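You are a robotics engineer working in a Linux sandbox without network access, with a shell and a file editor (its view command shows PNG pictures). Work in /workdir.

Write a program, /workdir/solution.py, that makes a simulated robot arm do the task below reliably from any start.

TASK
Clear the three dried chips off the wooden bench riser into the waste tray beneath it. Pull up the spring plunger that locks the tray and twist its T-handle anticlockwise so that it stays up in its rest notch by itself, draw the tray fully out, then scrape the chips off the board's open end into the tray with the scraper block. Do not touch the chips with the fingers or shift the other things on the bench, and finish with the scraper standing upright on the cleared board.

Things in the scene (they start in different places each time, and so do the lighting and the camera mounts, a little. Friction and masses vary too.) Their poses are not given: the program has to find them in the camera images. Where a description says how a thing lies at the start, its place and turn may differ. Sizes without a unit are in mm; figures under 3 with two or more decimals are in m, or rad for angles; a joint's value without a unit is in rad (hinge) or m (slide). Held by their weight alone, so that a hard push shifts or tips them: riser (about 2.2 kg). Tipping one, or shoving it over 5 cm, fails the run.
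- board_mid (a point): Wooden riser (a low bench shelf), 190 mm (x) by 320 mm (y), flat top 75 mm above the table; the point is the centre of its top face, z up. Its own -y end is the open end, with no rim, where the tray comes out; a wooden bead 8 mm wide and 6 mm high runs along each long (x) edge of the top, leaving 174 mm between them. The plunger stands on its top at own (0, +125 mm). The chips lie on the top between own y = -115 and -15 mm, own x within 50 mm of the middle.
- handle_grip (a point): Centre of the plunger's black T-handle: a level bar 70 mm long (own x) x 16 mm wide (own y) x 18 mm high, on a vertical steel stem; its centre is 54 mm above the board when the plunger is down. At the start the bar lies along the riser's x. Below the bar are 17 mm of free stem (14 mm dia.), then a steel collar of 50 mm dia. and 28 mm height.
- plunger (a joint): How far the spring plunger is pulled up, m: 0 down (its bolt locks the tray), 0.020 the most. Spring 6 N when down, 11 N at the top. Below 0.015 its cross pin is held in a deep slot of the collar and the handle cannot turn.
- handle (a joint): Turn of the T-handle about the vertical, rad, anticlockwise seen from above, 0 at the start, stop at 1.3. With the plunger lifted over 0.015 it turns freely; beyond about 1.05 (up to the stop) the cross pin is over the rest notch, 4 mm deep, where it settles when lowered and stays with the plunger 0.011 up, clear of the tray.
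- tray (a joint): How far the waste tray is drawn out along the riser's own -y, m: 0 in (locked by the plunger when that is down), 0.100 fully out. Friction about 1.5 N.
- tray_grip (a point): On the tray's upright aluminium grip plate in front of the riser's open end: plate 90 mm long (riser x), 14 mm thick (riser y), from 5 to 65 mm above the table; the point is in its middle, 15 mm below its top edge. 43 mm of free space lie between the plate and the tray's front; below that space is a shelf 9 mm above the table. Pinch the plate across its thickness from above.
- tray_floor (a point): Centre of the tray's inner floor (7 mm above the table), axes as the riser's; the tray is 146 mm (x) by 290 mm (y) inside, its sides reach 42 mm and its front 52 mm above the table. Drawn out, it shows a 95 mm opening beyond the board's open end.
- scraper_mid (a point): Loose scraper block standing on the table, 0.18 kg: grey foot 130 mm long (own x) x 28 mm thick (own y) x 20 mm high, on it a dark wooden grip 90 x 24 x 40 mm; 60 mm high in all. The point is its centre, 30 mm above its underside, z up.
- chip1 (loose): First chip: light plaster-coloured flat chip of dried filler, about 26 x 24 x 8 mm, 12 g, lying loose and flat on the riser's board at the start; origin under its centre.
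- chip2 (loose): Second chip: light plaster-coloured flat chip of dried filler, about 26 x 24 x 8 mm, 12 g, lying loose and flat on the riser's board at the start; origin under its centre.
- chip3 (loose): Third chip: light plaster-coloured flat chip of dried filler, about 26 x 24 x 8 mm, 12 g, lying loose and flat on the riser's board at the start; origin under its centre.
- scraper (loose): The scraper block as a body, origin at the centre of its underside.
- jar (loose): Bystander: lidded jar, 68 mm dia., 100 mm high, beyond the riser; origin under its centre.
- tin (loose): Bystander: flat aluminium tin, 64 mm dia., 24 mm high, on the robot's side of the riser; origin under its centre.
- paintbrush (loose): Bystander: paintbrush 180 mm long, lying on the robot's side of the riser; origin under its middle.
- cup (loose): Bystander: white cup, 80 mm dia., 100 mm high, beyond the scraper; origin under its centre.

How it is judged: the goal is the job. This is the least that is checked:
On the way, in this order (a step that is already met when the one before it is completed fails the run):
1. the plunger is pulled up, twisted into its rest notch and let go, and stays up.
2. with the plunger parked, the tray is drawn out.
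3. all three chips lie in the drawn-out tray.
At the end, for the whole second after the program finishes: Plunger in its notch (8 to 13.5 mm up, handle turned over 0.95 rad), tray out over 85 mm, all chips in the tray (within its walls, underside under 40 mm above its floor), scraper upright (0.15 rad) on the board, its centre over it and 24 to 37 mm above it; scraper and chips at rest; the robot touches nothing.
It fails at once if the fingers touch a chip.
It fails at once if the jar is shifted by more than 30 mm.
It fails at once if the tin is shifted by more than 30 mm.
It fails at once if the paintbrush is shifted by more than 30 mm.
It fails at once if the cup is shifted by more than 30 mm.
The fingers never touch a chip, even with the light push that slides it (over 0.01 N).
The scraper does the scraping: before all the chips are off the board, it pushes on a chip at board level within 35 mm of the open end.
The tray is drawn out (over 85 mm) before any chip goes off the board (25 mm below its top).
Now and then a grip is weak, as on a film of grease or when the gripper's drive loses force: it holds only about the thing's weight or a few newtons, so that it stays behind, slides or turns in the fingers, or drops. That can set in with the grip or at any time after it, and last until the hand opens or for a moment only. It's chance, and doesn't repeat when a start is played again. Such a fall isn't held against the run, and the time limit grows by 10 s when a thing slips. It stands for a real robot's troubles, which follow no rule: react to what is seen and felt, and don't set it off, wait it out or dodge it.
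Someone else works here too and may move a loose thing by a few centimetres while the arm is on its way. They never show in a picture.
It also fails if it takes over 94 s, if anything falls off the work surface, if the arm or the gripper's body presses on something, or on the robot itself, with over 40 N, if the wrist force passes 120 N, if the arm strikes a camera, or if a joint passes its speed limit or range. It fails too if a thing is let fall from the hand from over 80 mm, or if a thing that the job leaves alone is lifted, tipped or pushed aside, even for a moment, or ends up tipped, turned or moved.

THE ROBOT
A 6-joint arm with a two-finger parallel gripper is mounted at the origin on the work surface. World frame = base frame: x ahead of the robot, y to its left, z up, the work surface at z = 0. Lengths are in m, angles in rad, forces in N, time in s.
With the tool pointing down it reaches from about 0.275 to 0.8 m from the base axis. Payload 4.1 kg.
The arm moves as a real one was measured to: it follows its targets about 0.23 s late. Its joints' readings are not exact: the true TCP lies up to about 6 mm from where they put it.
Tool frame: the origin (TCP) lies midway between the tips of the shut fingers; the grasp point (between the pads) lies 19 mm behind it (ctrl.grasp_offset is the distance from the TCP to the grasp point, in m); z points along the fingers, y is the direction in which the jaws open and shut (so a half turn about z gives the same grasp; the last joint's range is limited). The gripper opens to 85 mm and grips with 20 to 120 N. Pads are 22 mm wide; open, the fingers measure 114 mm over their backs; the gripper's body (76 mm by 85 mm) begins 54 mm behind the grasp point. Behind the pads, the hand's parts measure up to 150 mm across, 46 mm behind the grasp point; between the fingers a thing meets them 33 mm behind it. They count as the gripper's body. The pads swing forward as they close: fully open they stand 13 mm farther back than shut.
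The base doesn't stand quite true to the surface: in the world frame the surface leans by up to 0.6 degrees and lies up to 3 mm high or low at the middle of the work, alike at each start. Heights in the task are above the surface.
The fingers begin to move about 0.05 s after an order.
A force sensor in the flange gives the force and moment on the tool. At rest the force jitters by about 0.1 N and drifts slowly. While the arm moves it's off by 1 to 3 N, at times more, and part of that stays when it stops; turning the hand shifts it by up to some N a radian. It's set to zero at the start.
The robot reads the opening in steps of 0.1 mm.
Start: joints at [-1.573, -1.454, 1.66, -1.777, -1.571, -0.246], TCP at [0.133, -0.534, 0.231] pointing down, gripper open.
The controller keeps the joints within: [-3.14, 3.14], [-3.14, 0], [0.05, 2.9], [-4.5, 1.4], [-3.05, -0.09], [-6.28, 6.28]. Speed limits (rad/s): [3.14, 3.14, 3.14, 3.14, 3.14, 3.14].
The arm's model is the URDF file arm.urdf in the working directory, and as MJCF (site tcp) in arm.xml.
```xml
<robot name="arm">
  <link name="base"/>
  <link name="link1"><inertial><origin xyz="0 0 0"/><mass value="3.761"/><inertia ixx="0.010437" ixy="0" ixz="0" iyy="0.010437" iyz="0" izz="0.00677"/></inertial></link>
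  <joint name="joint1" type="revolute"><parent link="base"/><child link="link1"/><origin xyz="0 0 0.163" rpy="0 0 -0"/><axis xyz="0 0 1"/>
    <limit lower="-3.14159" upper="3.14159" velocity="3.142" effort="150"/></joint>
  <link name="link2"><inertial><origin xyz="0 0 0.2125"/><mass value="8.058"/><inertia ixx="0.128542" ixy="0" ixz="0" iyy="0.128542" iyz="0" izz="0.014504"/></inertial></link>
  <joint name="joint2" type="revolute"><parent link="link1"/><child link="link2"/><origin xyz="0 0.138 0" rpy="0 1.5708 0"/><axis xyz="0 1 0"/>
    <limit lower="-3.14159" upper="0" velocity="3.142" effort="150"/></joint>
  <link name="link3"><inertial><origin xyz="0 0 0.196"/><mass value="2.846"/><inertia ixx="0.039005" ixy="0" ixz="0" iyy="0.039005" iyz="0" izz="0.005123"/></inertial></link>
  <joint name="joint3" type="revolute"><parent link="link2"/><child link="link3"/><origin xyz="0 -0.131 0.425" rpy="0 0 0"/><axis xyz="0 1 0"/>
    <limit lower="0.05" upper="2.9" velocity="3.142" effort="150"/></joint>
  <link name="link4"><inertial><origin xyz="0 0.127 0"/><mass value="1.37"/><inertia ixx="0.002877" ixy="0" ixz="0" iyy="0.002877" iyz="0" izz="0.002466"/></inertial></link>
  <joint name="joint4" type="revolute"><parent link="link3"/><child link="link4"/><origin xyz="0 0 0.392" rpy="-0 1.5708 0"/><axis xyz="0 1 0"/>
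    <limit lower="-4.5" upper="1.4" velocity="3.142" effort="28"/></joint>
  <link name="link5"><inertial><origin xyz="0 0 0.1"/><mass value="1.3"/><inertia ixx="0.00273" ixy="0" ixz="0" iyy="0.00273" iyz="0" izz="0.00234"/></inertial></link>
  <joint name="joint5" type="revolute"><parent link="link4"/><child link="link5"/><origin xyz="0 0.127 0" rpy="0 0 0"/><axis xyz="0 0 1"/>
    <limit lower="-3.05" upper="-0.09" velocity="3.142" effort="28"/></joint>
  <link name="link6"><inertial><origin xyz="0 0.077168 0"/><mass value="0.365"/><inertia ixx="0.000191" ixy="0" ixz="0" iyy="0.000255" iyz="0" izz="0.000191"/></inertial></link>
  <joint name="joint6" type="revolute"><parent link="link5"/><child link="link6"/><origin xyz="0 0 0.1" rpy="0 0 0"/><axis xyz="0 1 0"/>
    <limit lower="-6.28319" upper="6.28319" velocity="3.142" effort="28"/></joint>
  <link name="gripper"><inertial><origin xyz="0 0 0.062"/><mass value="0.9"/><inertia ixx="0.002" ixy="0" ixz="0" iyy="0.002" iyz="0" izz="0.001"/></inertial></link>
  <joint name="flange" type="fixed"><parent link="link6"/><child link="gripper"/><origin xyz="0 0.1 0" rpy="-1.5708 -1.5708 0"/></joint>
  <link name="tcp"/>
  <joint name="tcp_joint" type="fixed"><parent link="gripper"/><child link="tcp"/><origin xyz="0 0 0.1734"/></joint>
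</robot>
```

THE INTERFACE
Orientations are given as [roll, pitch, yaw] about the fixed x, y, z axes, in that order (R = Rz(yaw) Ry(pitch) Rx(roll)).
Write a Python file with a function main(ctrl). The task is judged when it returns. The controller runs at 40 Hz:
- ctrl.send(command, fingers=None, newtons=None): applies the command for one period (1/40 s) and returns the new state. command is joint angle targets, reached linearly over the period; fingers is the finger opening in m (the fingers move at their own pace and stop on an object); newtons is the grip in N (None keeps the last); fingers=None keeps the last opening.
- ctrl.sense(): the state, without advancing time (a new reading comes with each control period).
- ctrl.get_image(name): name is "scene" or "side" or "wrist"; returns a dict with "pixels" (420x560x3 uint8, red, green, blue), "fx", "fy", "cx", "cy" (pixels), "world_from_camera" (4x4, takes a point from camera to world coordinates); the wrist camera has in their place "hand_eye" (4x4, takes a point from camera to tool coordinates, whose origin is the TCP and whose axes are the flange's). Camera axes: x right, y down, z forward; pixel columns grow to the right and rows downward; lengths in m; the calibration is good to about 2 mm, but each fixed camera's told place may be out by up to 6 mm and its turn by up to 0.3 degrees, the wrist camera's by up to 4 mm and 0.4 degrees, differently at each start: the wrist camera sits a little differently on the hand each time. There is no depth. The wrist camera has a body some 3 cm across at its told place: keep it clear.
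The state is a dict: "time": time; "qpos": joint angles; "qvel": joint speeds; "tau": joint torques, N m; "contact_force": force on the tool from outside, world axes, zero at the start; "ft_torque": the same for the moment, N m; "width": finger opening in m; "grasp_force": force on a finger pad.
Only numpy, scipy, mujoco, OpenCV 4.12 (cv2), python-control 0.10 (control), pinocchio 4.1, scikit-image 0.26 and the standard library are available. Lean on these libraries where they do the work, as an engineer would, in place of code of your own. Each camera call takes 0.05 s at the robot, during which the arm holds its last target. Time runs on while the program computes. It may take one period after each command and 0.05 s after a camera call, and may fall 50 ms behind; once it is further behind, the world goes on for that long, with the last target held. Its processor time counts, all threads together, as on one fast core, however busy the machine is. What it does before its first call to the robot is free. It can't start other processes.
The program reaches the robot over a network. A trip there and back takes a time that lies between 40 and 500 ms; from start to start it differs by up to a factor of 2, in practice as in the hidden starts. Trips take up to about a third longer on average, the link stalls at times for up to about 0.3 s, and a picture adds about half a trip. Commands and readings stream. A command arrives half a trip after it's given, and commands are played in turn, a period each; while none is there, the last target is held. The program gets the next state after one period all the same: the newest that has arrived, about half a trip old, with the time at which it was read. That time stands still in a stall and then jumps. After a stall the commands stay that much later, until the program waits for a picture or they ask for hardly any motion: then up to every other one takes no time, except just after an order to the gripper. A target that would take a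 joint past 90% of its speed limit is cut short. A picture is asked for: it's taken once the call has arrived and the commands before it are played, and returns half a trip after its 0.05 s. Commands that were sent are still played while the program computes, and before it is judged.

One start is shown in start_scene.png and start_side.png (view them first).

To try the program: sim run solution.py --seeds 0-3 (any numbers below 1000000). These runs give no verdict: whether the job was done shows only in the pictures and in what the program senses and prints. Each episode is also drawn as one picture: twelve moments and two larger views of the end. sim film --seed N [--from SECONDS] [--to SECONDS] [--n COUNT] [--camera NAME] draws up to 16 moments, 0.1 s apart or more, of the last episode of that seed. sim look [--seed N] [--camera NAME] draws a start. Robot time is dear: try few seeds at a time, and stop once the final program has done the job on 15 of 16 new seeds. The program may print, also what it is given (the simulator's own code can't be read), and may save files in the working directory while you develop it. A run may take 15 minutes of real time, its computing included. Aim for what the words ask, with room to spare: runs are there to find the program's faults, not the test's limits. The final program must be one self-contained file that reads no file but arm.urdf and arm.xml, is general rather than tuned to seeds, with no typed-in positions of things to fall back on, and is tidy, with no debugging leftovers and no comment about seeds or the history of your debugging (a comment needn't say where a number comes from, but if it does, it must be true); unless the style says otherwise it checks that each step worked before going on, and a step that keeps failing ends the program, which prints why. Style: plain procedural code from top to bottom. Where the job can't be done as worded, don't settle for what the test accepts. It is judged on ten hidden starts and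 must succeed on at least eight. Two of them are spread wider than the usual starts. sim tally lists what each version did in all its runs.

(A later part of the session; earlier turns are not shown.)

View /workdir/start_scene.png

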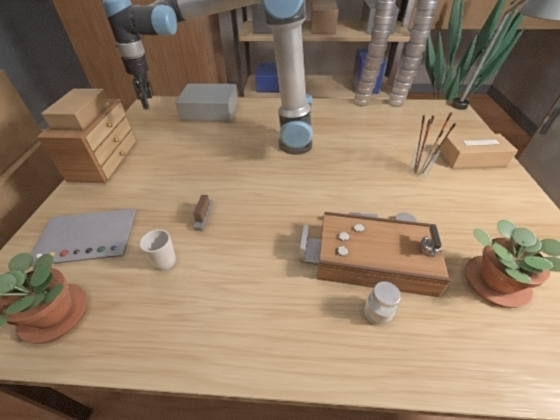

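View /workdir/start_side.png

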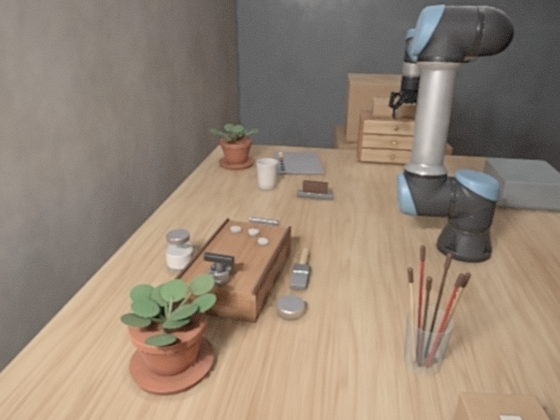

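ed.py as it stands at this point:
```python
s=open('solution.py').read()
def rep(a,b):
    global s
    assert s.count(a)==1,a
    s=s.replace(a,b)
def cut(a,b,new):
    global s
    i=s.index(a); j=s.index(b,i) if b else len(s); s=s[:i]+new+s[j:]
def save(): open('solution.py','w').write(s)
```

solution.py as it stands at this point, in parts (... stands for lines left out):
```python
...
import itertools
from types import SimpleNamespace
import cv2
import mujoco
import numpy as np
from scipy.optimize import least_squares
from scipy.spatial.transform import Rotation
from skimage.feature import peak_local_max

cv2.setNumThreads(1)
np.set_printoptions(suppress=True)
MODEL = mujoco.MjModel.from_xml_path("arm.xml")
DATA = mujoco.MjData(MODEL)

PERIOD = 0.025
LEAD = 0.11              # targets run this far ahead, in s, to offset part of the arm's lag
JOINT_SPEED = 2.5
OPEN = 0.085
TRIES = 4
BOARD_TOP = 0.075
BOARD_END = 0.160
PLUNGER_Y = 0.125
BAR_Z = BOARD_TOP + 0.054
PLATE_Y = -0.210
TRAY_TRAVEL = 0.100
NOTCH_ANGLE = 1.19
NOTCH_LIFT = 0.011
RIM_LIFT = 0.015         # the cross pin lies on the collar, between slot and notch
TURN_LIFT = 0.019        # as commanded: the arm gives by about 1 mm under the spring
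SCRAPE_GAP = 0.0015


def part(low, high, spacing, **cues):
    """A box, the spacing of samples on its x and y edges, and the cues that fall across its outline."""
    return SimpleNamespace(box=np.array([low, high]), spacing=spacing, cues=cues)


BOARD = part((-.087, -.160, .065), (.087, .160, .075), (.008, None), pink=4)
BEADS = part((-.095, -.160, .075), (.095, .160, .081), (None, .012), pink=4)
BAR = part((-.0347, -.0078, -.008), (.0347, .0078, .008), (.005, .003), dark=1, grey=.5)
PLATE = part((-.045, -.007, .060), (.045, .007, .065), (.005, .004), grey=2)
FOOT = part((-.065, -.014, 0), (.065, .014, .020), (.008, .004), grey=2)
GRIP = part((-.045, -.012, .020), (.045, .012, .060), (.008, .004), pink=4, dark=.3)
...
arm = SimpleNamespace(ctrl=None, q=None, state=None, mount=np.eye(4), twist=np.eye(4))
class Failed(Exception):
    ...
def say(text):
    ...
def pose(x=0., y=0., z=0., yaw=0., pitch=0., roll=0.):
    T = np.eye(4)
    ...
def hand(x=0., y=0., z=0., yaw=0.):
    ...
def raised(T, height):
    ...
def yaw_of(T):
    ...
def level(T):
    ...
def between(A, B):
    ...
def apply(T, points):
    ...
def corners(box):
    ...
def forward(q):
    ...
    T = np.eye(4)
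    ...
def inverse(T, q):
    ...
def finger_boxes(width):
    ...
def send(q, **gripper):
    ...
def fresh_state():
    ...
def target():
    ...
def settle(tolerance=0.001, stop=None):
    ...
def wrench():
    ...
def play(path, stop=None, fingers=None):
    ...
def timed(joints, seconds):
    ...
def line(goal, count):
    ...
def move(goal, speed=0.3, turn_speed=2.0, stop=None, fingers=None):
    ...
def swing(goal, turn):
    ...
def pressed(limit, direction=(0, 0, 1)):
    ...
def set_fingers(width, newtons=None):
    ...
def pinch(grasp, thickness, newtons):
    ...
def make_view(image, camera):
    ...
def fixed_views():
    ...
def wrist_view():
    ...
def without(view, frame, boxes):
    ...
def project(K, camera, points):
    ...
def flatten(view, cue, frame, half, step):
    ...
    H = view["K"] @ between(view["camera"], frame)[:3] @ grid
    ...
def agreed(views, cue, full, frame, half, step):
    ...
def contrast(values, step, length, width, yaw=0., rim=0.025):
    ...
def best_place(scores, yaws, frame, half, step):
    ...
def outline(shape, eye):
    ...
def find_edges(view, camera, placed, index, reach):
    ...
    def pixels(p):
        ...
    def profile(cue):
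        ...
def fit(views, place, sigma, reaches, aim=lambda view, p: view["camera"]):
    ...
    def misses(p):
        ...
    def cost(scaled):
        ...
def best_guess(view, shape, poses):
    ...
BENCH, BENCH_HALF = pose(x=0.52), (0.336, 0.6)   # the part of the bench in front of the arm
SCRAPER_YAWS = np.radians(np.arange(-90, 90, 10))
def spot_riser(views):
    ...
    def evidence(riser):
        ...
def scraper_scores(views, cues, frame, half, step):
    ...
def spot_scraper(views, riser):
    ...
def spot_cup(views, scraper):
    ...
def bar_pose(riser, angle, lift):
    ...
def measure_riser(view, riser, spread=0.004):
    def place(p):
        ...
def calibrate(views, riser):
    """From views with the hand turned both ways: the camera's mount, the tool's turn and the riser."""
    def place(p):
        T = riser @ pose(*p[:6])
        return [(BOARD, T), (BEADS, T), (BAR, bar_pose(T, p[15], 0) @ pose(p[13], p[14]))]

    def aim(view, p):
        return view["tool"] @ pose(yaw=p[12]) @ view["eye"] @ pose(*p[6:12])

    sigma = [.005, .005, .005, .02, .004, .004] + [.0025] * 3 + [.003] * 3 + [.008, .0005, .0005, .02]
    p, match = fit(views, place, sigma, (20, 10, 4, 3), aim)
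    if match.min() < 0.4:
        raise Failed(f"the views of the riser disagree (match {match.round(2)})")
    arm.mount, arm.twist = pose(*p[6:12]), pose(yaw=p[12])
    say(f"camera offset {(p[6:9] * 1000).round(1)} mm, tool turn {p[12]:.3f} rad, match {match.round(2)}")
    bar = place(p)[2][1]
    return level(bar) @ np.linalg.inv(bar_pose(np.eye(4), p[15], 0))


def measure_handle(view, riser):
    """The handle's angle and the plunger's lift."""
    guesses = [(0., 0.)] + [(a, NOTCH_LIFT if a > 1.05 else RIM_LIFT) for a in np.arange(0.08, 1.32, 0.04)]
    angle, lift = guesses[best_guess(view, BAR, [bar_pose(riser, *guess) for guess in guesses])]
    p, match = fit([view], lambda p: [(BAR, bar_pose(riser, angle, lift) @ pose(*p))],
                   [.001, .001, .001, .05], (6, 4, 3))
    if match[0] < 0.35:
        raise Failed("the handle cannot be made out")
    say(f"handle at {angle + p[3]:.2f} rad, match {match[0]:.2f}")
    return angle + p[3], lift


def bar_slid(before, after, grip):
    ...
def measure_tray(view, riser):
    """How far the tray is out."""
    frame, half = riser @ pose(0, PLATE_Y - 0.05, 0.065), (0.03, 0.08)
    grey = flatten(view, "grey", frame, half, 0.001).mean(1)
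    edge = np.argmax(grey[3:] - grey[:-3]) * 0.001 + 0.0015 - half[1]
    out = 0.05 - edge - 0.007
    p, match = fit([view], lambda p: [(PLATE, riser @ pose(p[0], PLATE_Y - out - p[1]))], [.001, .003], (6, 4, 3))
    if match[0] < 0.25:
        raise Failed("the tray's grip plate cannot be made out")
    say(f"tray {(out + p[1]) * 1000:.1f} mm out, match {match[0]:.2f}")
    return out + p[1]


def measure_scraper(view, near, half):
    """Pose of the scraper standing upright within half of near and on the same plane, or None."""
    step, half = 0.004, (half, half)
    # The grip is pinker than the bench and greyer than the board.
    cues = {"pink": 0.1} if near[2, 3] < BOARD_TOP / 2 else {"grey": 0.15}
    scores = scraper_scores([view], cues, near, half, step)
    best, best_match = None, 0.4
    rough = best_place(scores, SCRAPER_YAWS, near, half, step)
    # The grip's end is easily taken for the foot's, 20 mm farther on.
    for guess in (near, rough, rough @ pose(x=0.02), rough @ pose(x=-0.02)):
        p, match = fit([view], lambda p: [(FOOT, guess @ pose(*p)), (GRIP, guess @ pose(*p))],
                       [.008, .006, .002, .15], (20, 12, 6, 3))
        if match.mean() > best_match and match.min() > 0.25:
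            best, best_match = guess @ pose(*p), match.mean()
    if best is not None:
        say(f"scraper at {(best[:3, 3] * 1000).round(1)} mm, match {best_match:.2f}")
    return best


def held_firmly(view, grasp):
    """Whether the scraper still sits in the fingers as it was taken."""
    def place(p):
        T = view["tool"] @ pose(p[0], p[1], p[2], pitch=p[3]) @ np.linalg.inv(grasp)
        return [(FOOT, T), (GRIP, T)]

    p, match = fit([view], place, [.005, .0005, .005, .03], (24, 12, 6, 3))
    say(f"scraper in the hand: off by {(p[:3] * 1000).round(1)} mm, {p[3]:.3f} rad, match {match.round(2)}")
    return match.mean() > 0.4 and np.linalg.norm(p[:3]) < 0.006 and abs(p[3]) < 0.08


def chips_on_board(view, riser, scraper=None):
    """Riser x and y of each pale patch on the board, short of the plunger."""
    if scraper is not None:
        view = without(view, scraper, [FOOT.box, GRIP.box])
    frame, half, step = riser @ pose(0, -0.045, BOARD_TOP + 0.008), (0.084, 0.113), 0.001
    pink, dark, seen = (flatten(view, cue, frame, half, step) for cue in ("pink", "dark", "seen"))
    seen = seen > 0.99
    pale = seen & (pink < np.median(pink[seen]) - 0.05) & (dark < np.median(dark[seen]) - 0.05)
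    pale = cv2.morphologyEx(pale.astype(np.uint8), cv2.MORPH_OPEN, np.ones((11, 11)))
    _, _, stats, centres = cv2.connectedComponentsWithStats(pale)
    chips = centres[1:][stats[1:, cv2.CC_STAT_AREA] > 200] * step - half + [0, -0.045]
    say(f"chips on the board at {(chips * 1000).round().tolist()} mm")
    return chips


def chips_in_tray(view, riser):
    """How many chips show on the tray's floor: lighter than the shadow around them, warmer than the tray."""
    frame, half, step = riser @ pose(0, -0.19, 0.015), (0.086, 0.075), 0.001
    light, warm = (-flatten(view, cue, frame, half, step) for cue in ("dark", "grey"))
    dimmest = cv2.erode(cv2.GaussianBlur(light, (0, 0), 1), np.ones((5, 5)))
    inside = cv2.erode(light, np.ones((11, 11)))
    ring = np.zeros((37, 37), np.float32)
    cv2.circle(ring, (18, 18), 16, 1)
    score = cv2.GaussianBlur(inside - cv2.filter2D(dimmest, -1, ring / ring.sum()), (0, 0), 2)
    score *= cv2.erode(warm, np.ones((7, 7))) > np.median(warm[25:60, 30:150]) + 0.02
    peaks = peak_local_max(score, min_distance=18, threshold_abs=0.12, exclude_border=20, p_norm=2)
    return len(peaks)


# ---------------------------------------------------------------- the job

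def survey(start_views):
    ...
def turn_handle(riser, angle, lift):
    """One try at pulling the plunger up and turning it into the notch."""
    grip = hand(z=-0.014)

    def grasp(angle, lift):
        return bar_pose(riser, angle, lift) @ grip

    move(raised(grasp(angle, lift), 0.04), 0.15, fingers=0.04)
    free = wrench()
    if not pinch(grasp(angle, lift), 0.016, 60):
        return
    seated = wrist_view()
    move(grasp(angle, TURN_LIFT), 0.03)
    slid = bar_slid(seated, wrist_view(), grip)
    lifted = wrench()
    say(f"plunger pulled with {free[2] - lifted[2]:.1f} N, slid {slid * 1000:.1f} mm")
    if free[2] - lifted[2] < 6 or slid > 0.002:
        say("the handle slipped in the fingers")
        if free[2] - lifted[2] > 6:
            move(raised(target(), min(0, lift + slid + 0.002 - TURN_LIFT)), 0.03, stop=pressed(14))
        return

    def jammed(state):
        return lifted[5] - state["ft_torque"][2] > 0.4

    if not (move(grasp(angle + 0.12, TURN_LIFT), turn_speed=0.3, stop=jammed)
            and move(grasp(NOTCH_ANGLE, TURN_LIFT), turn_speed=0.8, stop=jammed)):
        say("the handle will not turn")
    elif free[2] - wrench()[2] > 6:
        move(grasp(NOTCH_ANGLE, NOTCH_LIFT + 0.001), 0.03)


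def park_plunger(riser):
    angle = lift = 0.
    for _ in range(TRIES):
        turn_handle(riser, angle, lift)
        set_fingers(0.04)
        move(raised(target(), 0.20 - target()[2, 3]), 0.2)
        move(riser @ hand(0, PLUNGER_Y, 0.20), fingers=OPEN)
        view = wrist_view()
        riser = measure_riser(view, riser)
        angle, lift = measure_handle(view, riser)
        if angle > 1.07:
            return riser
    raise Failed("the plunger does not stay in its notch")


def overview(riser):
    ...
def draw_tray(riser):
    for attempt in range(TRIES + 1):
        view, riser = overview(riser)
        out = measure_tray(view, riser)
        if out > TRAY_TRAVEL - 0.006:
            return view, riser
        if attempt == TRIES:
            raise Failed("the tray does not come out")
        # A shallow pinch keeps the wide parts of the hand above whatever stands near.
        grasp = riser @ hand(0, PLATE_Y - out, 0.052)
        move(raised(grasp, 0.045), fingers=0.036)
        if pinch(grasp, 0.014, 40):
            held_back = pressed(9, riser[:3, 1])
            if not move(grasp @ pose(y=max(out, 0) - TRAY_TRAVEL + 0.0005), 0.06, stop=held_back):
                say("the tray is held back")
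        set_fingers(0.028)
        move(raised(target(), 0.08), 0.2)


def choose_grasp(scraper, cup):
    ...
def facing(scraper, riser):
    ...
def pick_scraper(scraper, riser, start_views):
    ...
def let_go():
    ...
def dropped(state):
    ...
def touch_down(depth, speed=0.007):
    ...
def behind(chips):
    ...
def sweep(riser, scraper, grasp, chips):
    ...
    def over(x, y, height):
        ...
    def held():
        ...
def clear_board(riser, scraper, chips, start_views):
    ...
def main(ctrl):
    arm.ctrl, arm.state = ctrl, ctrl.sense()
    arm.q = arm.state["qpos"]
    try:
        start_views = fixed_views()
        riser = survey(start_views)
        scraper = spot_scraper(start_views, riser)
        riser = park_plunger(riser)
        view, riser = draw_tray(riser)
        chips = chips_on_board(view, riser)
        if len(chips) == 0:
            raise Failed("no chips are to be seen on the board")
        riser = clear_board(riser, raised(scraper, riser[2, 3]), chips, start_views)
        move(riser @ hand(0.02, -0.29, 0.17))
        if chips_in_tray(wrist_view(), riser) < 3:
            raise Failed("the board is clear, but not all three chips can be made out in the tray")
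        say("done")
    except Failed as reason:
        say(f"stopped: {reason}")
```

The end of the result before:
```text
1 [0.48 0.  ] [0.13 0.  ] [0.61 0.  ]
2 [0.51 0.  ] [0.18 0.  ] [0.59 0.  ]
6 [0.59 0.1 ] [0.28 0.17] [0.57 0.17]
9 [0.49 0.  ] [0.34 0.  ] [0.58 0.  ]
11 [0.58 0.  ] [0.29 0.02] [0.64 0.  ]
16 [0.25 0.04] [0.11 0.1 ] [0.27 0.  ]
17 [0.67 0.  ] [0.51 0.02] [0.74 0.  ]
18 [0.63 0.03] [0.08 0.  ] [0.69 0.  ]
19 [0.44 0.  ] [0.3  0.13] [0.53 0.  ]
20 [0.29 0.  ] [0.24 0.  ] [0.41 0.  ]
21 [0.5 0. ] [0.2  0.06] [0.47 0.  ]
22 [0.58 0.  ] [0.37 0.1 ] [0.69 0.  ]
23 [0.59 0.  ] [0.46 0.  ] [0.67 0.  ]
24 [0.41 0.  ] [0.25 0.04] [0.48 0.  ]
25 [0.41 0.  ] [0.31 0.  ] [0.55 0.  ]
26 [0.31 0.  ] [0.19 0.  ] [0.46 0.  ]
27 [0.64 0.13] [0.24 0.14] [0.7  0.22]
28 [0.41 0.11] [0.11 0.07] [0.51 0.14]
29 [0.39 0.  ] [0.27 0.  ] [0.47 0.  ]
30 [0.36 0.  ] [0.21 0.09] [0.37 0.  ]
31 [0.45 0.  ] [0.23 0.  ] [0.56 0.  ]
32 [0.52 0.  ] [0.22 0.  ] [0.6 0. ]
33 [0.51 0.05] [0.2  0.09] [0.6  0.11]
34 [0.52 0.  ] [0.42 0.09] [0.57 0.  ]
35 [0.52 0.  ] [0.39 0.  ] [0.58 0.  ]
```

```bash
cd /workdir; python - <<'E'
from ed import *
cut("def chips_in_tray","\n\n\n# ---",'''def chips_in_tray(view, riser):
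    """How many chips show on the tray's floor: lighter than their shadows, and not the tray's colour."""
    frame, half, step = riser @ pose(0, -0.19, 0.015), (0.086, 0.075), 0.001
    dark, grey, pink = (flatten(view, cue, frame, half, step) for cue in ("dark", "grey", "pink"))
    bare = np.s_[25:60, 30:140]   # the floor near the tray's front, where no chip falls
    warmth = np.median(grey[bare]) - grey
    tint = np.hypot(warmth.clip(0), 2 * (pink - np.median(pink[bare]))).clip(0, 0.15)
    disc = cv2.circle(np.zeros((37, 37), np.float32), (18, 18), 9, 1, -1)
    ring = cv2.circle(np.zeros((37, 37), np.float32), (18, 18), 17, 1, 2)
    score = cv2.filter2D(6 * tint - dark, -1, disc / disc.sum() - ring / ring.sum())
    score *= cv2.erode(warmth, np.ones((7, 7))) > 0.02
    return len(peak_local_max(score, min_distance=18, threshold_abs=0.23, exclude_border=20, p_norm=2))''')
rep('''    say(f"camera offset {(p[6:9] * 1000).round(1)} mm, tool turn {p[12]:.3f} rad, match {match.round(2)}")
''','')
rep('''    say(f"handle at {angle + p[3]:.2f} rad, match {match[0]:.2f}")
''','')
rep('''    say(f"tray {(out + p[1]) * 1000:.1f} mm out, match {match[0]:.2f}")
''','')
rep('''    if best is not None:
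        say(f"scraper at {(best[:3, 3] * 1000).round(1)} mm, match {best_match:.2f}")
''','')
rep('''    say(f"scraper in the hand: off by {(p[:3] * 1000).round(1)} mm, {p[3]:.3f} rad, match {match.round(2)}")
''','')
rep('''    chips = centres[1:][stats[1:, cv2.CC_STAT_AREA] > 200] * step - half + [0, -0.045]
    say(f"chips on the board at {(chips * 1000).round().tolist()} mm")
    return chips
''','''    return centres[1:][stats[1:, cv2.CC_STAT_AREA] > 200] * step - half + [0, -0.045]
''')
rep('''    say(f"plunger pulled with {free[2] - lifted[2]:.1f} N, slid {slid * 1000:.1f} mm")
    if free[2] - lifted[2] < 6 or slid > 0.002:
        say("the handle slipped in the fingers")
        if free[2] - lifted[2] > 6:
''','''    sprung = free[2] - lifted[2] > SPRING_PULL
    if not sprung or slid > 0.002:
        say("the handle slipped in the fingers")
        if sprung:
''')
rep("elif free[2] - wrench()[2] > 6:","elif free[2] - wrench()[2] > SPRING_PULL:")
rep("SCRAPE_GAP = 0.0015\n","SPRING_PULL = 6          # N, the least that a lifted plunger pulls with\nSCRAPE_GAP = 0.0015\n")
rep('''        if angle > 1.07:
''','''        say(f"handle let go at {angle:.2f} rad")
        if angle > 1.07:
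''')
rep('''        if out > TRAY_TRAVEL - 0.006:
''','''        if out > TRAY_TRAVEL - 0.006:
            say(f"tray {out * 1000:.0f} mm out")
''')
rep('''        say("done")''','''        say("done: three chips in the tray, the scraper stands on the board")''')
rep("np.set_printoptions(suppress=True)\n","")
save()
E
cat solution.py; python -m pyflakes solution.py; awk 'length>115' solution.py
```

```text
"""Park the plunger, draw the tray and scrape the chips off the riser into it.

The fixed cameras find the things roughly. The wrist camera then measures them by fitting the
outlines of their known shapes to the picture. Poses are 4x4 matrices, lengths are in m.
The riser's frame and the scraper's frame have their origins under their centres.
"""
import itertools
from types import SimpleNamespace

import cv2
import mujoco
import numpy as np
from scipy.optimize import least_squares
from scipy.spatial.transform import Rotation
from skimage.feature import peak_local_max

cv2.setNumThreads(1)
MODEL = mujoco.MjModel.from_xml_path("arm.xml")
DATA = mujoco.MjData(MODEL)

PERIOD = 0.025
LEAD = 0.11              # targets run this far ahead, in s, to offset part of the arm's lag
JOINT_SPEED = 2.5
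OPEN = 0.085
TRIES = 4

BOARD_TOP = 0.075
BOARD_END = 0.160
PLUNGER_Y = 0.125
BAR_Z = BOARD_TOP + 0.054
PLATE_Y = -0.210
TRAY_TRAVEL = 0.100
NOTCH_ANGLE = 1.19
NOTCH_LIFT = 0.011
RIM_LIFT = 0.015         # the cross pin lies on the collar, between slot and notch
TURN_LIFT = 0.019        # as commanded: the arm gives by about 1 mm under the spring
SPRING_PULL = 6          # N, the least that a lifted plunger pulls with
SCRAPE_GAP = 0.0015


def part(low, high, spacing, **cues):
    """A box, the spacing of samples on its x and y edges, and the cues that fall across its outline."""
    return SimpleNamespace(box=np.array([low, high]), spacing=spacing, cues=cues)


BOARD = part((-.087, -.160, .065), (.087, .160, .075), (.008, None), pink=4)
BEADS = part((-.095, -.160, .075), (.095, .160, .081), (None, .012), pink=4)
BAR = part((-.0347, -.0078, -.008), (.0347, .0078, .008), (.005, .003), dark=1, grey=.5)
PLATE = part((-.045, -.007, .060), (.045, .007, .065), (.005, .004), grey=2)
FOOT = part((-.065, -.014, 0), (.065, .014, .020), (.008, .004), grey=2)
GRIP = part((-.045, -.012, .020), (.045, .012, .060), (.008, .004), pink=4, dark=.3)

# The robot: last command, last reading, and the measured errors of camera mount and tool turn.
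arm = SimpleNamespace(ctrl=None, q=None, state=None, mount=np.eye(4), twist=np.eye(4))


class Failed(Exception):
    """A step keeps failing."""


def say(text):
    print(f"{arm.state['time']:5.1f} s  {text}")


# ---------------------------------------------------------------- geometry

def pose(x=0., y=0., z=0., yaw=0., pitch=0., roll=0.):
    T = np.eye(4)
    T[:3, :3] = Rotation.from_euler("xyz", [roll, pitch, yaw]).as_matrix()
    T[:3, 3] = x, y, z
    return T


def hand(x=0., y=0., z=0., yaw=0.):
    """Tool pointing down, jaws along y, the wrist camera on the -x side."""
    return pose(x, y, z, yaw + np.pi, roll=np.pi)


def raised(T, height):
    return pose(z=height) @ T


def yaw_of(T):
    return np.arctan2(T[1, 0], T[0, 0])


def level(T):
    return pose(*T[:3, 3], yaw_of(T))


def between(A, B):
    """B as seen from A."""
    return np.linalg.inv(A) @ B


def apply(T, points):
    return np.asarray(points) @ T[:3, :3].T + T[:3, 3]


def corners(box):
    return np.array(list(itertools.product(*zip(*box))))


def forward(q):
    DATA.qpos[:] = q
    mujoco.mj_kinematics(MODEL, DATA)
    T = np.eye(4)
    T[:3, :3], T[:3, 3] = DATA.site_xmat[0].reshape(3, 3), DATA.site_xpos[0]
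    return T @ arm.twist


def inverse(T, q):
    jacobian = np.zeros((6, 6))
    for _ in range(40):
        now = forward(q)
        error = np.r_[T[:3, 3] - now[:3, 3], cv2.Rodrigues(T[:3, :3] @ now[:3, :3].T)[0].ravel()]
        if np.abs(error).max() < 2e-5:
            return q
        mujoco.mj_comPos(MODEL, DATA)
        mujoco.mj_jacSite(MODEL, DATA, jacobian[:3], jacobian[3:], 0)
        step = np.linalg.solve(jacobian, error)
        q = q + step * min(1, 0.3 / np.abs(step).max())
    raise Failed(f"the point {T[:3, 3].round(3)} is out of reach")


def finger_boxes(width):
    """Boxes around the fingers and their links, in the tool frame."""
    half, tip = width / 2, -0.013 * (width / OPEN) ** 2
    return [((-x, side * inner, tip - back), (x, side * outer, tip - front))
            for side in (-1, 1)
            for x, inner, outer, front, back in ((.012, half, half + .015, 0, .040),
                                                 (.018, half - .012, half + .034, .040, .060),
                                                 (.018, half - .012, .070, .060, .100))]


# ---------------------------------------------------------------- motion

def send(q, **gripper):
    arm.q = q
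    arm.state = arm.ctrl.send(q, **gripper)


def fresh_state():
    """Hold still until a new reading arrives; in a stall of the link the old one repeats."""
    old = arm.state["time"]
    for _ in range(40):
        send(arm.q)
        if arm.state["time"] > old:
            break
    return arm.state


def target():
    return forward(arm.q)


def settle(tolerance=0.001, stop=None):
    """Wait until the arm is at its target, or rests short of it under load; False if stop(state) comes true."""
    for i in range(80):
        fresh_state()
        if stop and stop(arm.state):
            return False
        error = np.abs(arm.state["qpos"] - arm.q).max()
        if error < tolerance or (i > 8 and error < 0.008 and np.abs(arm.state["qvel"]).max() < 0.005):
            break
    return True


def wrench():
    """Force and moment on the resting tool."""
    states = [fresh_state() for _ in range(4)]
    return np.mean([np.r_[state["contact_force"], state["ft_torque"]] for state in states], axis=0)


def play(path, stop=None, fingers=None):
    """Send joint targets and wait for the arm. If stop(state) comes true, go back there and return False."""
    for i, q in enumerate(path):
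        send(q, fingers=fingers if i == 0 else None)
        if stop and stop(arm.state):
            break
    else:
        if settle(0.002, stop):
            return True
    for q in np.linspace(arm.q, arm.state["qpos"], 4 + int(np.abs(arm.state["qpos"] - arm.q).max() / 0.03)):
        send(q)
    settle()
    return False


def timed(joints, seconds):
    """Smooth start and stop along joint waypoints, slowed where a joint would be too fast."""
    joints = np.array(joints)
    knots = np.linspace(0, 1, len(joints))
    while True:
        u = np.linspace(0, 1, int(seconds / PERIOD) + 2)
        share = u ** 3 * (10 - 15 * u + 6 * u ** 2) + LEAD / seconds * 30 * (u * (1 - u)) ** 2
        path = np.column_stack([np.interp(share, knots, column) for column in joints.T])
        if np.abs(np.diff(path, axis=0)).max() < JOINT_SPEED * PERIOD:
            return path[1:]
        seconds *= 1.08


def line(goal, count):
    """Joint waypoints along the straight line from the present target to goal."""
    start, joints = target(), [arm.q]
    turn = Rotation.from_matrix(goal[:3, :3] @ start[:3, :3].T).as_rotvec()
    for share in np.linspace(0, 1, count + 1)[1:]:
        T = start + share * (goal - start)
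        T[:3, :3] = cv2.Rodrigues(share * turn)[0] @ start[:3, :3]
        joints.append(inverse(T, joints[-1]))
    return joints


def move(goal, speed=0.3, turn_speed=2.0, stop=None, fingers=None):
    """Straight move at a mean speed; False if it was stopped."""
    way = between(target(), goal)
    distance, angle = np.linalg.norm(way[:3, 3]), Rotation.from_matrix(way[:3, :3]).magnitude()
    seconds = 0.35 + max(distance / speed, angle / turn_speed)
    return play(timed(line(goal, 4 + int(distance / 0.015)), seconds), stop, fingers)


def swing(goal, turn):
    """Joint move to goal, the last joint kept near a given turn of the hand about the vertical."""
    seed = arm.q.copy()
    seed[0] = np.arctan2(goal[1, 3], goal[0, 3])
    seed[5] = seed[0] - turn
    play(timed([arm.q, inverse(goal, seed)], 1.2))


def pressed(limit, direction=(0, 0, 1)):
    """A stop condition: the force along direction has grown by limit from what it is now."""
    rest = wrench()[:3]
    return lambda state: (state["contact_force"] - rest) @ direction > limit


def set_fingers(width, newtons=None):
    """Order the fingers and wait until they have arrived or stand on something."""
    send(arm.q, fingers=width, newtons=newtons)
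    widths = [arm.state["width"]]
    for _ in range(80):
        widths.append(fresh_state()["width"])
        still = len(widths) > 8 and np.ptp(widths[-5:]) < 0.0003
        if abs(widths[-1] - width) < 0.002 or (still and abs(widths[-1] - widths[0]) > 0.004):
            break
    return widths[-1]


def pinch(grasp, thickness, newtons):
    """Go down around a thing and close on it; False if the fingers meet something else."""
    if not move(grasp, 0.1, stop=pressed(10)):
        say("the fingers struck something on the way down")
        return False
    width = set_fingers(0, newtons)
    if abs(width - thickness) > 0.004:
        say(f"the fingers closed to {width * 1000:.1f} mm")
        return False
    return True


# ---------------------------------------------------------------- pictures

def make_view(image, camera):
    """Colour cues of a picture. Pink tells the red woods from the bench, in light and in shadow."""
    r, g, b = cv2.split(cv2.GaussianBlur(cv2.log(image["pixels"].astype(np.float32) + 8), (0, 0), 0.7))
    return {"K": np.array([[image["fx"], 0, image["cx"]], [0, image["fy"], image["cy"]], [0, 0, 1]]),
            "camera": camera, "pink": r - g - 0.7 * (g - b), "grey": b - r, "dark": -(r + g + b) / 3,
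            "seen": np.ones_like(r)}


def fixed_views():
    images = [arm.ctrl.get_image(name) for name in ("scene", "side")]
    return [make_view(image, image["world_from_camera"]) for image in images]


def wrist_view():
    settle()
    image = arm.ctrl.get_image("wrist")
    send(arm.q)
    tool, eye = forward(arm.state["qpos"]), image["hand_eye"] @ arm.mount
    view = make_view(image, tool @ eye)
    view["tool"], view["eye"] = tool, eye
    return without(view, tool, finger_boxes(arm.state["width"]))


def without(view, frame, boxes):
    """The view with some boxes, and a margin around them, marked as unseen."""
    seen = view["seen"].copy()
    for box in boxes:
        hull = cv2.convexHull(project(view["K"], view["camera"], apply(frame, corners(box))).astype(np.int32))
        cv2.fillConvexPoly(seen, hull, 0)
        cv2.polylines(seen, [hull], True, 0, thickness=14)
    return dict(view, seen=seen)


def project(K, camera, points):
    rays = (points - camera[:3, 3]) @ camera[:3, :3] @ K.T
    return rays[..., :2] / rays[..., 2:]


def flatten(view, cue, frame, half, step):
    """A cue mapped onto the xy plane of frame, over +-half, with rows along y."""
    grid = np.array([[step, 0, -half[0]], [0, step, -half[1]], [0, 0, 0], [0, 0, 1]])
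    H = view["K"] @ between(view["camera"], frame)[:3] @ grid
    size = tuple(2 * round(h / step) + 1 for h in half)
    return cv2.warpPerspective(view[cue], H, size, flags=cv2.INTER_LINEAR | cv2.WARP_INVERSE_MAP)


def agreed(views, cue, full, frame, half, step):
    """From 0 to 1, how far a cue stands out on a plane in all the views that see the place."""
    maps = []
    for view in views:
        values, seen = (flatten(view, name, frame, half, step) for name in (cue, "seen"))
        seen = seen > 0.99
        if seen.any():
            maps.append(np.where(seen, np.clip((values - np.median(values[seen])) / full, 0, 1), np.nan))
    if not maps:
        raise Failed("the place to be searched is out of sight")
    return np.nan_to_num(np.fmin.reduce(maps))


def contrast(values, step, length, width, yaw=0., rim=0.025):
    """At each place of a map, the mean in a rectangle less the mean in a rim around it."""
    n = int((np.hypot(length, width) / 2 + 1.5 * rim) / step) + 1
    y, x = np.mgrid[-n:n + 1, -n:n + 1] * step
    out = np.maximum(np.abs(x * np.cos(yaw) + y * np.sin(yaw)) - length / 2,
                     np.abs(y * np.cos(yaw) - x * np.sin(yaw)) - width / 2)
    inside = np.clip(0.5 - out / step, 0, 1)
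    ring = np.clip(0.5 - (out - rim) / step, 0, 1) - inside
    kernel = inside / inside.sum() - ring / ring.sum()
    return cv2.filter2D(values, -1, kernel.astype(np.float32), borderType=cv2.BORDER_CONSTANT)


def best_place(scores, yaws, frame, half, step):
    k, row, column = np.unravel_index(np.argmax(scores), np.shape(scores))
    return frame @ pose(column * step - half[0], row * step - half[1], 0, yaws[k])


def outline(shape, eye):
    """Points on the silhouette of a part seen from eye, and the edges' directions there."""
    box, points, directions = shape.box, [np.zeros((0, 3))], [np.zeros((0, 3))]
    facing = np.array([eye < box[0], eye > box[1]])
    for axis, spacing in enumerate(shape.spacing):
        for side, end in itertools.product((0, 1), repeat=2):
            if spacing and facing[side, 1 - axis] != facing[end, 2]:
                along = np.arange(box[0, axis] + spacing / 2, box[1, axis], spacing)
                edge = np.tile([box[side, 0], box[side, 1], box[end, 2]], (len(along), 1))
                edge[:, axis] = along
                points.append(edge)
                directions.append(np.tile(np.eye(3)[axis], (len(along), 1)))
    return np.vstack(points), np.vstack(directions)


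def find_edges(view, camera, placed, index, reach):
    """Search within reach pixels of one part's outline for its edge in the picture.

    Returns outline points, the edge pixels found for them, the outward normals there,
    and how many points were in sight.
    """
    shape, frame = placed[index]
    points, directions = outline(shape, between(frame, camera)[:3, 3])
    visible = np.ones(len(points), bool)
    for other, other_frame in placed:
        if other is not shape and all(other.spacing):
            start = apply(between(other_frame, frame), points)
            t = (other.box[:, None] - start) / (between(other_frame, camera)[:3, 3] - start + 1e-9)
            visible &= t.min(0).max(1).clip(0.002) > t.max(0).min(1)

    def pixels(p):
        return project(view["K"], camera, apply(frame, p))

    uv = pixels(points)
    tangent = pixels(points + 0.001 * directions) - uv
    tangent /= np.linalg.norm(tangent, axis=1, keepdims=True)
    normal = tangent[:, ::-1] * [1, -1]
    normal *= np.sign(np.sum(normal * (uv - pixels(shape.box.mean(0))), axis=1, keepdims=True))
    steps = np.arange(-reach - 1., reach + 2)
    grid = (uv[:, None, None] + steps[:, None, None] * normal[:, None, None]
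            + np.linspace(-3, 3, 5)[:, None] * tangent[:, None, None])
    grid = grid.astype(np.float32).reshape(len(uv), -1, 2)

    def profile(cue):
        return cv2.remap(view[cue], grid, None, cv2.INTER_LINEAR).reshape(len(uv), len(steps), -1).mean(2)

    seen = cv2.erode(profile("seen"), np.ones((1, 3))) > 0.99
    fall = 0
    # Brightness is sharper than colour, but shadows mislead it from afar.
    for cue, weight in (dict(shape.cues, dark=1) if reach <= 4 else shape.cues).items():
        values = profile(cue)
        if cue == "pink" and reach > 4:   # shaded faces within the wood look pinker still
            values = np.minimum(values, np.where(seen, values, 9).min(1, keepdims=True) + 0.07)
< truncated lines 391-521 >
....)] + [(a, NOTCH_LIFT if a > 1.05 else RIM_LIFT) for a in np.arange(0.08, 1.32, 0.04)]
    angle, lift = guesses[best_guess(view, BAR, [bar_pose(riser, *guess) for guess in guesses])]
    p, match = fit([view], lambda p: [(BAR, bar_pose(riser, angle, lift) @ pose(*p))],
                   [.001, .001, .001, .05], (6, 4, 3))
    if match[0] < 0.35:
        raise Failed("the handle cannot be made out")
    return angle + p[3], lift


def bar_slid(before, after, grip):
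    """How far the held bar has slid towards the fingertips between two views."""
    step = 0.0002
    end = np.linalg.inv(grip) @ pose(-0.034, 0, 0.009)   # the top edge of the bar's near end, in the tool frame
    patch = flatten(before, "dark", before["tool"] @ end, (0.004, 0.006), step)
    field = flatten(after, "dark", after["tool"] @ end, (0.010, 0.006), step)
    shift = cv2.matchTemplate(field, patch, cv2.TM_CCOEFF_NORMED).argmax() * step - 0.006
    eye = between(end, before["eye"])[:3, 3]
    return shift * eye[2] / eye[0]


def measure_tray(view, riser):
    """How far the tray is out."""
    frame, half = riser @ pose(0, PLATE_Y - 0.05, 0.065), (0.03, 0.08)
    grey = flatten(view, "grey", frame, half, 0.001).mean(1)
    edge = np.argmax(grey[3:] - grey[:-3]) * 0.001 + 0.0015 - half[1]
    out = 0.05 - edge - 0.007
    p, match = fit([view], lambda p: [(PLATE, riser @ pose(p[0], PLATE_Y - out - p[1]))], [.001, .003], (6, 4, 3))
    if match[0] < 0.25:
        raise Failed("the tray's grip plate cannot be made out")
    return out + p[1]


def measure_scraper(view, near, half):
    """Pose of the scraper standing upright within half of near and on the same plane, or None."""
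    step, half = 0.004, (half, half)
    # The grip is pinker than the bench and greyer than the board.
    cues = {"pink": 0.1} if near[2, 3] < BOARD_TOP / 2 else {"grey": 0.15}
    scores = scraper_scores([view], cues, near, half, step)
    best, best_match = None, 0.4
    rough = best_place(scores, SCRAPER_YAWS, near, half, step)
    # The grip's end is easily taken for the foot's, 20 mm farther on.
    for guess in (near, rough, rough @ pose(x=0.02), rough @ pose(x=-0.02)):
        p, match = fit([view], lambda p: [(FOOT, guess @ pose(*p)), (GRIP, guess @ pose(*p))],
                       [.008, .006, .002, .15], (20, 12, 6, 3))
        if match.mean() > best_match and match.min() > 0.25:
            best, best_match = guess @ pose(*p), match.mean()
    return best


def held_firmly(view, grasp):
    """Whether the scraper still sits in the fingers as it was taken."""
    def place(p):
        T = view["tool"] @ pose(p[0], p[1], p[2], pitch=p[3]) @ np.linalg.inv(grasp)
        return [(FOOT, T), (GRIP, T)]

    p, match = fit([view], place, [.005, .0005, .005, .03], (24, 12, 6, 3))
    return match.mean() > 0.4 and np.linalg.norm(p[:3]) < 0.006 and abs(p[3]) < 0.08


def chips_on_board(view, riser, scraper=None):
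    """Riser x and y of each pale patch on the board, short of the plunger."""
    if scraper is not None:
        view = without(view, scraper, [FOOT.box, GRIP.box])
    frame, half, step = riser @ pose(0, -0.045, BOARD_TOP + 0.008), (0.084, 0.113), 0.001
    pink, dark, seen = (flatten(view, cue, frame, half, step) for cue in ("pink", "dark", "seen"))
    seen = seen > 0.99
    pale = seen & (pink < np.median(pink[seen]) - 0.05) & (dark < np.median(dark[seen]) - 0.05)
    pale = cv2.morphologyEx(pale.astype(np.uint8), cv2.MORPH_OPEN, np.ones((11, 11)))
    _, _, stats, centres = cv2.connectedComponentsWithStats(pale)
    return centres[1:][stats[1:, cv2.CC_STAT_AREA] > 200] * step - half + [0, -0.045]


def chips_in_tray(view, riser):
    """How many chips show on the tray's floor: lighter than their shadows, and not the tray's colour."""
    frame, half, step = riser @ pose(0, -0.19, 0.015), (0.086, 0.075), 0.001
    dark, grey, pink = (flatten(view, cue, frame, half, step) for cue in ("dark", "grey", "pink"))
    bare = np.s_[25:60, 30:140]   # the floor near the tray's front, where no chip falls
    warmth = np.median(grey[bare]) - grey
    tint = np.hypot(warmth.clip(0), 2 * (pink - np.median(pink[bare]))).clip(0, 0.15)
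    disc = cv2.circle(np.zeros((37, 37), np.float32), (18, 18), 9, 1, -1)
    ring = cv2.circle(np.zeros((37, 37), np.float32), (18, 18), 17, 1, 2)
    score = cv2.filter2D(6 * tint - dark, -1, disc / disc.sum() - ring / ring.sum())
    score *= cv2.erode(warmth, np.ones((7, 7))) > 0.02
    return len(peak_local_max(score, min_distance=18, threshold_abs=0.23, exclude_border=20, p_norm=2))


# ---------------------------------------------------------------- the job

def survey(start_views):
    """Find the riser and measure it from three poses; the hand ends above the handle."""
    views = []
    for attempt in range(2):
        riser = spot_riser(start_views + views)
        swing(riser @ hand(-0.005, -0.10, 0.30, np.pi), yaw_of(riser))
        views = [wrist_view()]
        try:
            riser = measure_riser(views[0], riser, spread=0.02)
            break
        except Failed:
            if attempt == 1:
                raise
    move(riser @ hand(0, PLUNGER_Y, 0.20, np.pi))
    views.append(wrist_view())
    play(timed([arm.q, arm.q + [0, 0, 0, 0, 0, np.pi]], 1.5))
    views.append(wrist_view())
    return calibrate(views, riser)


def turn_handle(riser, angle, lift):
    """One try at pulling the plunger up and turning it into the notch."""
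    grip = hand(z=-0.014)

    def grasp(angle, lift):
        return bar_pose(riser, angle, lift) @ grip

    move(raised(grasp(angle, lift), 0.04), 0.15, fingers=0.04)
    free = wrench()
    if not pinch(grasp(angle, lift), 0.016, 60):
        return
    seated = wrist_view()
    move(grasp(angle, TURN_LIFT), 0.03)
    slid = bar_slid(seated, wrist_view(), grip)
    lifted = wrench()
    sprung = free[2] - lifted[2] > SPRING_PULL
    if not sprung or slid > 0.002:
        say("the handle slipped in the fingers")
        if sprung:
            move(raised(target(), min(0, lift + slid + 0.002 - TURN_LIFT)), 0.03, stop=pressed(14))
        return

    def jammed(state):
        return lifted[5] - state["ft_torque"][2] > 0.4

    if not (move(grasp(angle + 0.12, TURN_LIFT), turn_speed=0.3, stop=jammed)
            and move(grasp(NOTCH_ANGLE, TURN_LIFT), turn_speed=0.8, stop=jammed)):
        say("the handle will not turn")
    elif free[2] - wrench()[2] > SPRING_PULL:
        move(grasp(NOTCH_ANGLE, NOTCH_LIFT + 0.001), 0.03)


def park_plunger(riser):
    angle = lift = 0.
    for _ in range(TRIES):
        turn_handle(riser, angle, lift)
        set_fingers(0.04)
        move(raised(target(), 0.20 - target()[2, 3]), 0.2)
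        move(riser @ hand(0, PLUNGER_Y, 0.20), fingers=OPEN)
        view = wrist_view()
        riser = measure_riser(view, riser)
        angle, lift = measure_handle(view, riser)
        say(f"handle let go at {angle:.2f} rad")
        if angle > 1.07:
            return riser
    raise Failed("the plunger does not stay in its notch")


def overview(riser):
    """Look at the board and the tray from above."""
    move(riser @ hand(0.005, -0.13, 0.30), fingers=OPEN)
    view = wrist_view()
    return view, measure_riser(view, riser)


def draw_tray(riser):
    for attempt in range(TRIES + 1):
        view, riser = overview(riser)
        out = measure_tray(view, riser)
        if out > TRAY_TRAVEL - 0.006:
            say(f"tray {out * 1000:.0f} mm out")
            return view, riser
        if attempt == TRIES:
            raise Failed("the tray does not come out")
        # A shallow pinch keeps the wide parts of the hand above whatever stands near.
        grasp = riser @ hand(0, PLATE_Y - out, 0.052)
        move(raised(grasp, 0.045), fingers=0.036)
        if pinch(grasp, 0.014, 40):
            held_back = pressed(9, riser[:3, 1])
            if not move(grasp @ pose(y=max(out, 0) - TRAY_TRAVEL + 0.0005), 0.06, stop=held_back):
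                say("the tray is held back")
        set_fingers(0.028)
        move(raised(target(), 0.08), 0.2)


def choose_grasp(scraper, cup):
    """Tool pose in the scraper's frame: upright and central, or shifted and leaning to miss the cup."""
    points = np.vstack([np.linspace(a, b, 6) for box in finger_boxes(0.042)
                        for a, b in itertools.combinations(corners(box), 2)])
    options = []
    for shift, lean in ((0, 0), (.015, 0), (.025, .25), (.03, .5), (.032, .7)):
        for side in (-1, 1):
            grasp = pose(side * shift, 0, 0.046, pitch=side * lean) @ hand(z=-arm.ctrl.grasp_offset)
            if cup is None:
                return grasp
            way = apply(scraper @ grasp, points) - cup
            clearance = np.linalg.norm(way[way[:, 2] < 0.012, :2], axis=1).min() - 0.04
            if clearance > 0.008:
                return grasp
            options.append((clearance, grasp))
    return max(options, key=lambda option: option[0])[1]


def facing(scraper, riser):
    """The scraper's pose, or its half turn, whichever is turned less against the riser."""
    return scraper if between(riser, scraper)[0, 0] > 0 else scraper @ pose(yaw=np.pi)


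def pick_scraper(scraper, riser, start_views):
    """One try at taking the scraper. Returns its pose and the grasp, which is None after a miss."""
    scraper = facing(scraper, riser)
    move(scraper @ hand(0.02, 0, 0.2), fingers=OPEN)
    view = wrist_view()
    scraper = measure_scraper(view, scraper, 0.09)
    if scraper is None:
        raise Failed("no upright scraper is to be seen")
    scraper = facing(scraper, riser)
    cup = spot_cup(start_views + [view], scraper) if scraper[2, 3] < BOARD_TOP / 2 else None
    for _ in range(TRIES):
        grasp = choose_grasp(scraper, cup)
        if cup is not None:
            move(raised(scraper @ grasp, 0.1), fingers=0.042)
        move(raised(scraper @ grasp, 0.055), 0.2, fingers=0.042)
        expected, scraper = scraper, measure_scraper(wrist_view(), scraper, 0.06)
        if scraper is None:
            move(raised(target(), 0.08), 0.2)
            return expected, None
        scraper = facing(scraper, riser)
        if np.linalg.norm((scraper - expected)[:2, 3]) < 0.005:
            break
        say("the scraper has moved")
        if cup is not None:
            move(raised(target(), 0.045), 0.2)
    move(raised(scraper @ grasp, 0.045), 0.1)
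    if pinch(scraper @ grasp, 0.024, 45):
        move(raised(target(), 0.015), 0.06)
        if held_firmly(wrist_view(), grasp):
            return scraper, grasp
        say("the scraper slipped in the fingers")
        touch_down(0.015, 0.015)
    let_go()
    return scraper, None


def let_go():
    set_fingers(0.04)
    move(raised(target(), 0.10), 0.2)


def dropped(state):
    return state["width"] < 0.018


def touch_down(depth, speed=0.007):
    """Sink slowly until the held scraper meets something; False if it does not within depth."""
    stop = pressed(3.5)
    joints = line(raised(target(), -depth), 1)
    return not play(np.linspace(*joints, int(depth / speed / PERIOD)), stop)


def behind(chips):
    """Riser x and y at which the scraper comes down behind the chips, clear of beads and handle."""
    return (np.clip((chips[:, 0].min() + chips[:, 0].max()) / 2, -0.014, 0.014),
            np.clip(chips[:, 1].max() + 0.048, -0.08, 0.038))


def sweep(riser, scraper, grasp, chips):
    """Carry the scraper behind the chips, push them off and stand it down.

    Returns about where the scraper is now, and whether the stroke was made.
    """
    def over(x, y, height):
        return riser @ pose(x, y, BOARD_TOP + height) @ grasp

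    def held():
        return target() @ np.linalg.inv(grasp)

    x, y = behind(chips)
    high = over(x, y, 0.045)
    if not (move(raised(target(), high[2, 3] - target()[2, 3]), 0.25, stop=dropped)
            and move(high, 0.3, stop=dropped) and move(over(x, y, 0.025), 0.1, stop=dropped)):
        say("the scraper fell")
        x, y, _ = between(riser, held())[:3, 3]
        on_board = abs(x) < 0.095 and abs(y) < BOARD_END
        return pose(*held()[:2, 3], riser[2, 3] + BOARD_TOP * on_board, yaw_of(held())), False

    view = wrist_view()
    firm = held_firmly(view, grasp)
    if firm:
        x, y = behind(np.vstack([chips, chips_on_board(view, riser, held())]))
        if not move(over(x, y, 0.007), 0.05, stop=pressed(5)):
            move(raised(target(), 0.003))
        firm = touch_down(0.013)
    else:
        touch_down(0.026, 0.02)
    if not firm:
        say("the scraper slipped in the fingers")
        return riser @ pose(x, y, BOARD_TOP), False

    board = between(riser, held())[2, 3] - BOARD_TOP
    for gap in (SCRAPE_GAP, 2 * SCRAPE_GAP):
        move(raised(target(), over(x, y, board + gap)[2, 3] - target()[2, 3]), 0.03)
        # The scraper's face just passes the open end; its weight stays over the board.
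        if move(over(x, 0.013 - BOARD_END, board + gap), 0.055, stop=pressed(8, riser[:3, 1])):
            break
        say("the scraper is held back")
    y = min(y, 0.02)
    move(over(x, y, board + gap), 0.15)
    touch_down(gap + 0.0035)
    return riser @ pose(x, y, BOARD_TOP), True


def clear_board(riser, scraper, chips, start_views):
    """Scrape until no chip is seen on the board and the scraper stands on it."""
    for _ in range(TRIES + 1):
        scraper, grasp = pick_scraper(scraper, riser, start_views)
        if grasp is None:
            continue
        scraper, swept = sweep(riser, scraper, grasp, chips)
        let_go()
        if not swept:
            continue
        move(riser @ hand(0.005, -0.04, 0.26), fingers=OPEN)
        view = wrist_view()
        riser = measure_riser(view, riser)
        scraper = measure_scraper(view, scraper, 0.05)
        if scraper is None:
            raise Failed("the scraper does not stand on the board")
        chips = chips_on_board(view, riser, scraper)
        say(f"{len(chips)} chips left on the board")
        if len(chips) == 0:
            return riser
    raise Failed("the board could not be cleared")


def main(ctrl):
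    arm.ctrl, arm.state = ctrl, ctrl.sense()
    arm.q = arm.state["qpos"]
    try:
        start_views = fixed_views()
        riser = survey(start_views)
        scraper = spot_scraper(start_views, riser)
        riser = park_plunger(riser)
        view, riser = draw_tray(riser)
        chips = chips_on_board(view, riser)
        if len(chips) == 0:
            raise Failed("no chips are to be seen on the board")
        riser = clear_board(riser, raised(scraper, riser[2, 3]), chips, start_views)
        move(riser @ hand(0.02, -0.29, 0.17))
        if chips_in_tray(wrist_view(), riser) < 3:
            raise Failed("the board is clear, but not all three chips can be made out in the tray")
        say("done: three chips in the tray, the scraper stands on the board")
    except Failed as reason:
        say(f"stopped: {reason}")
```

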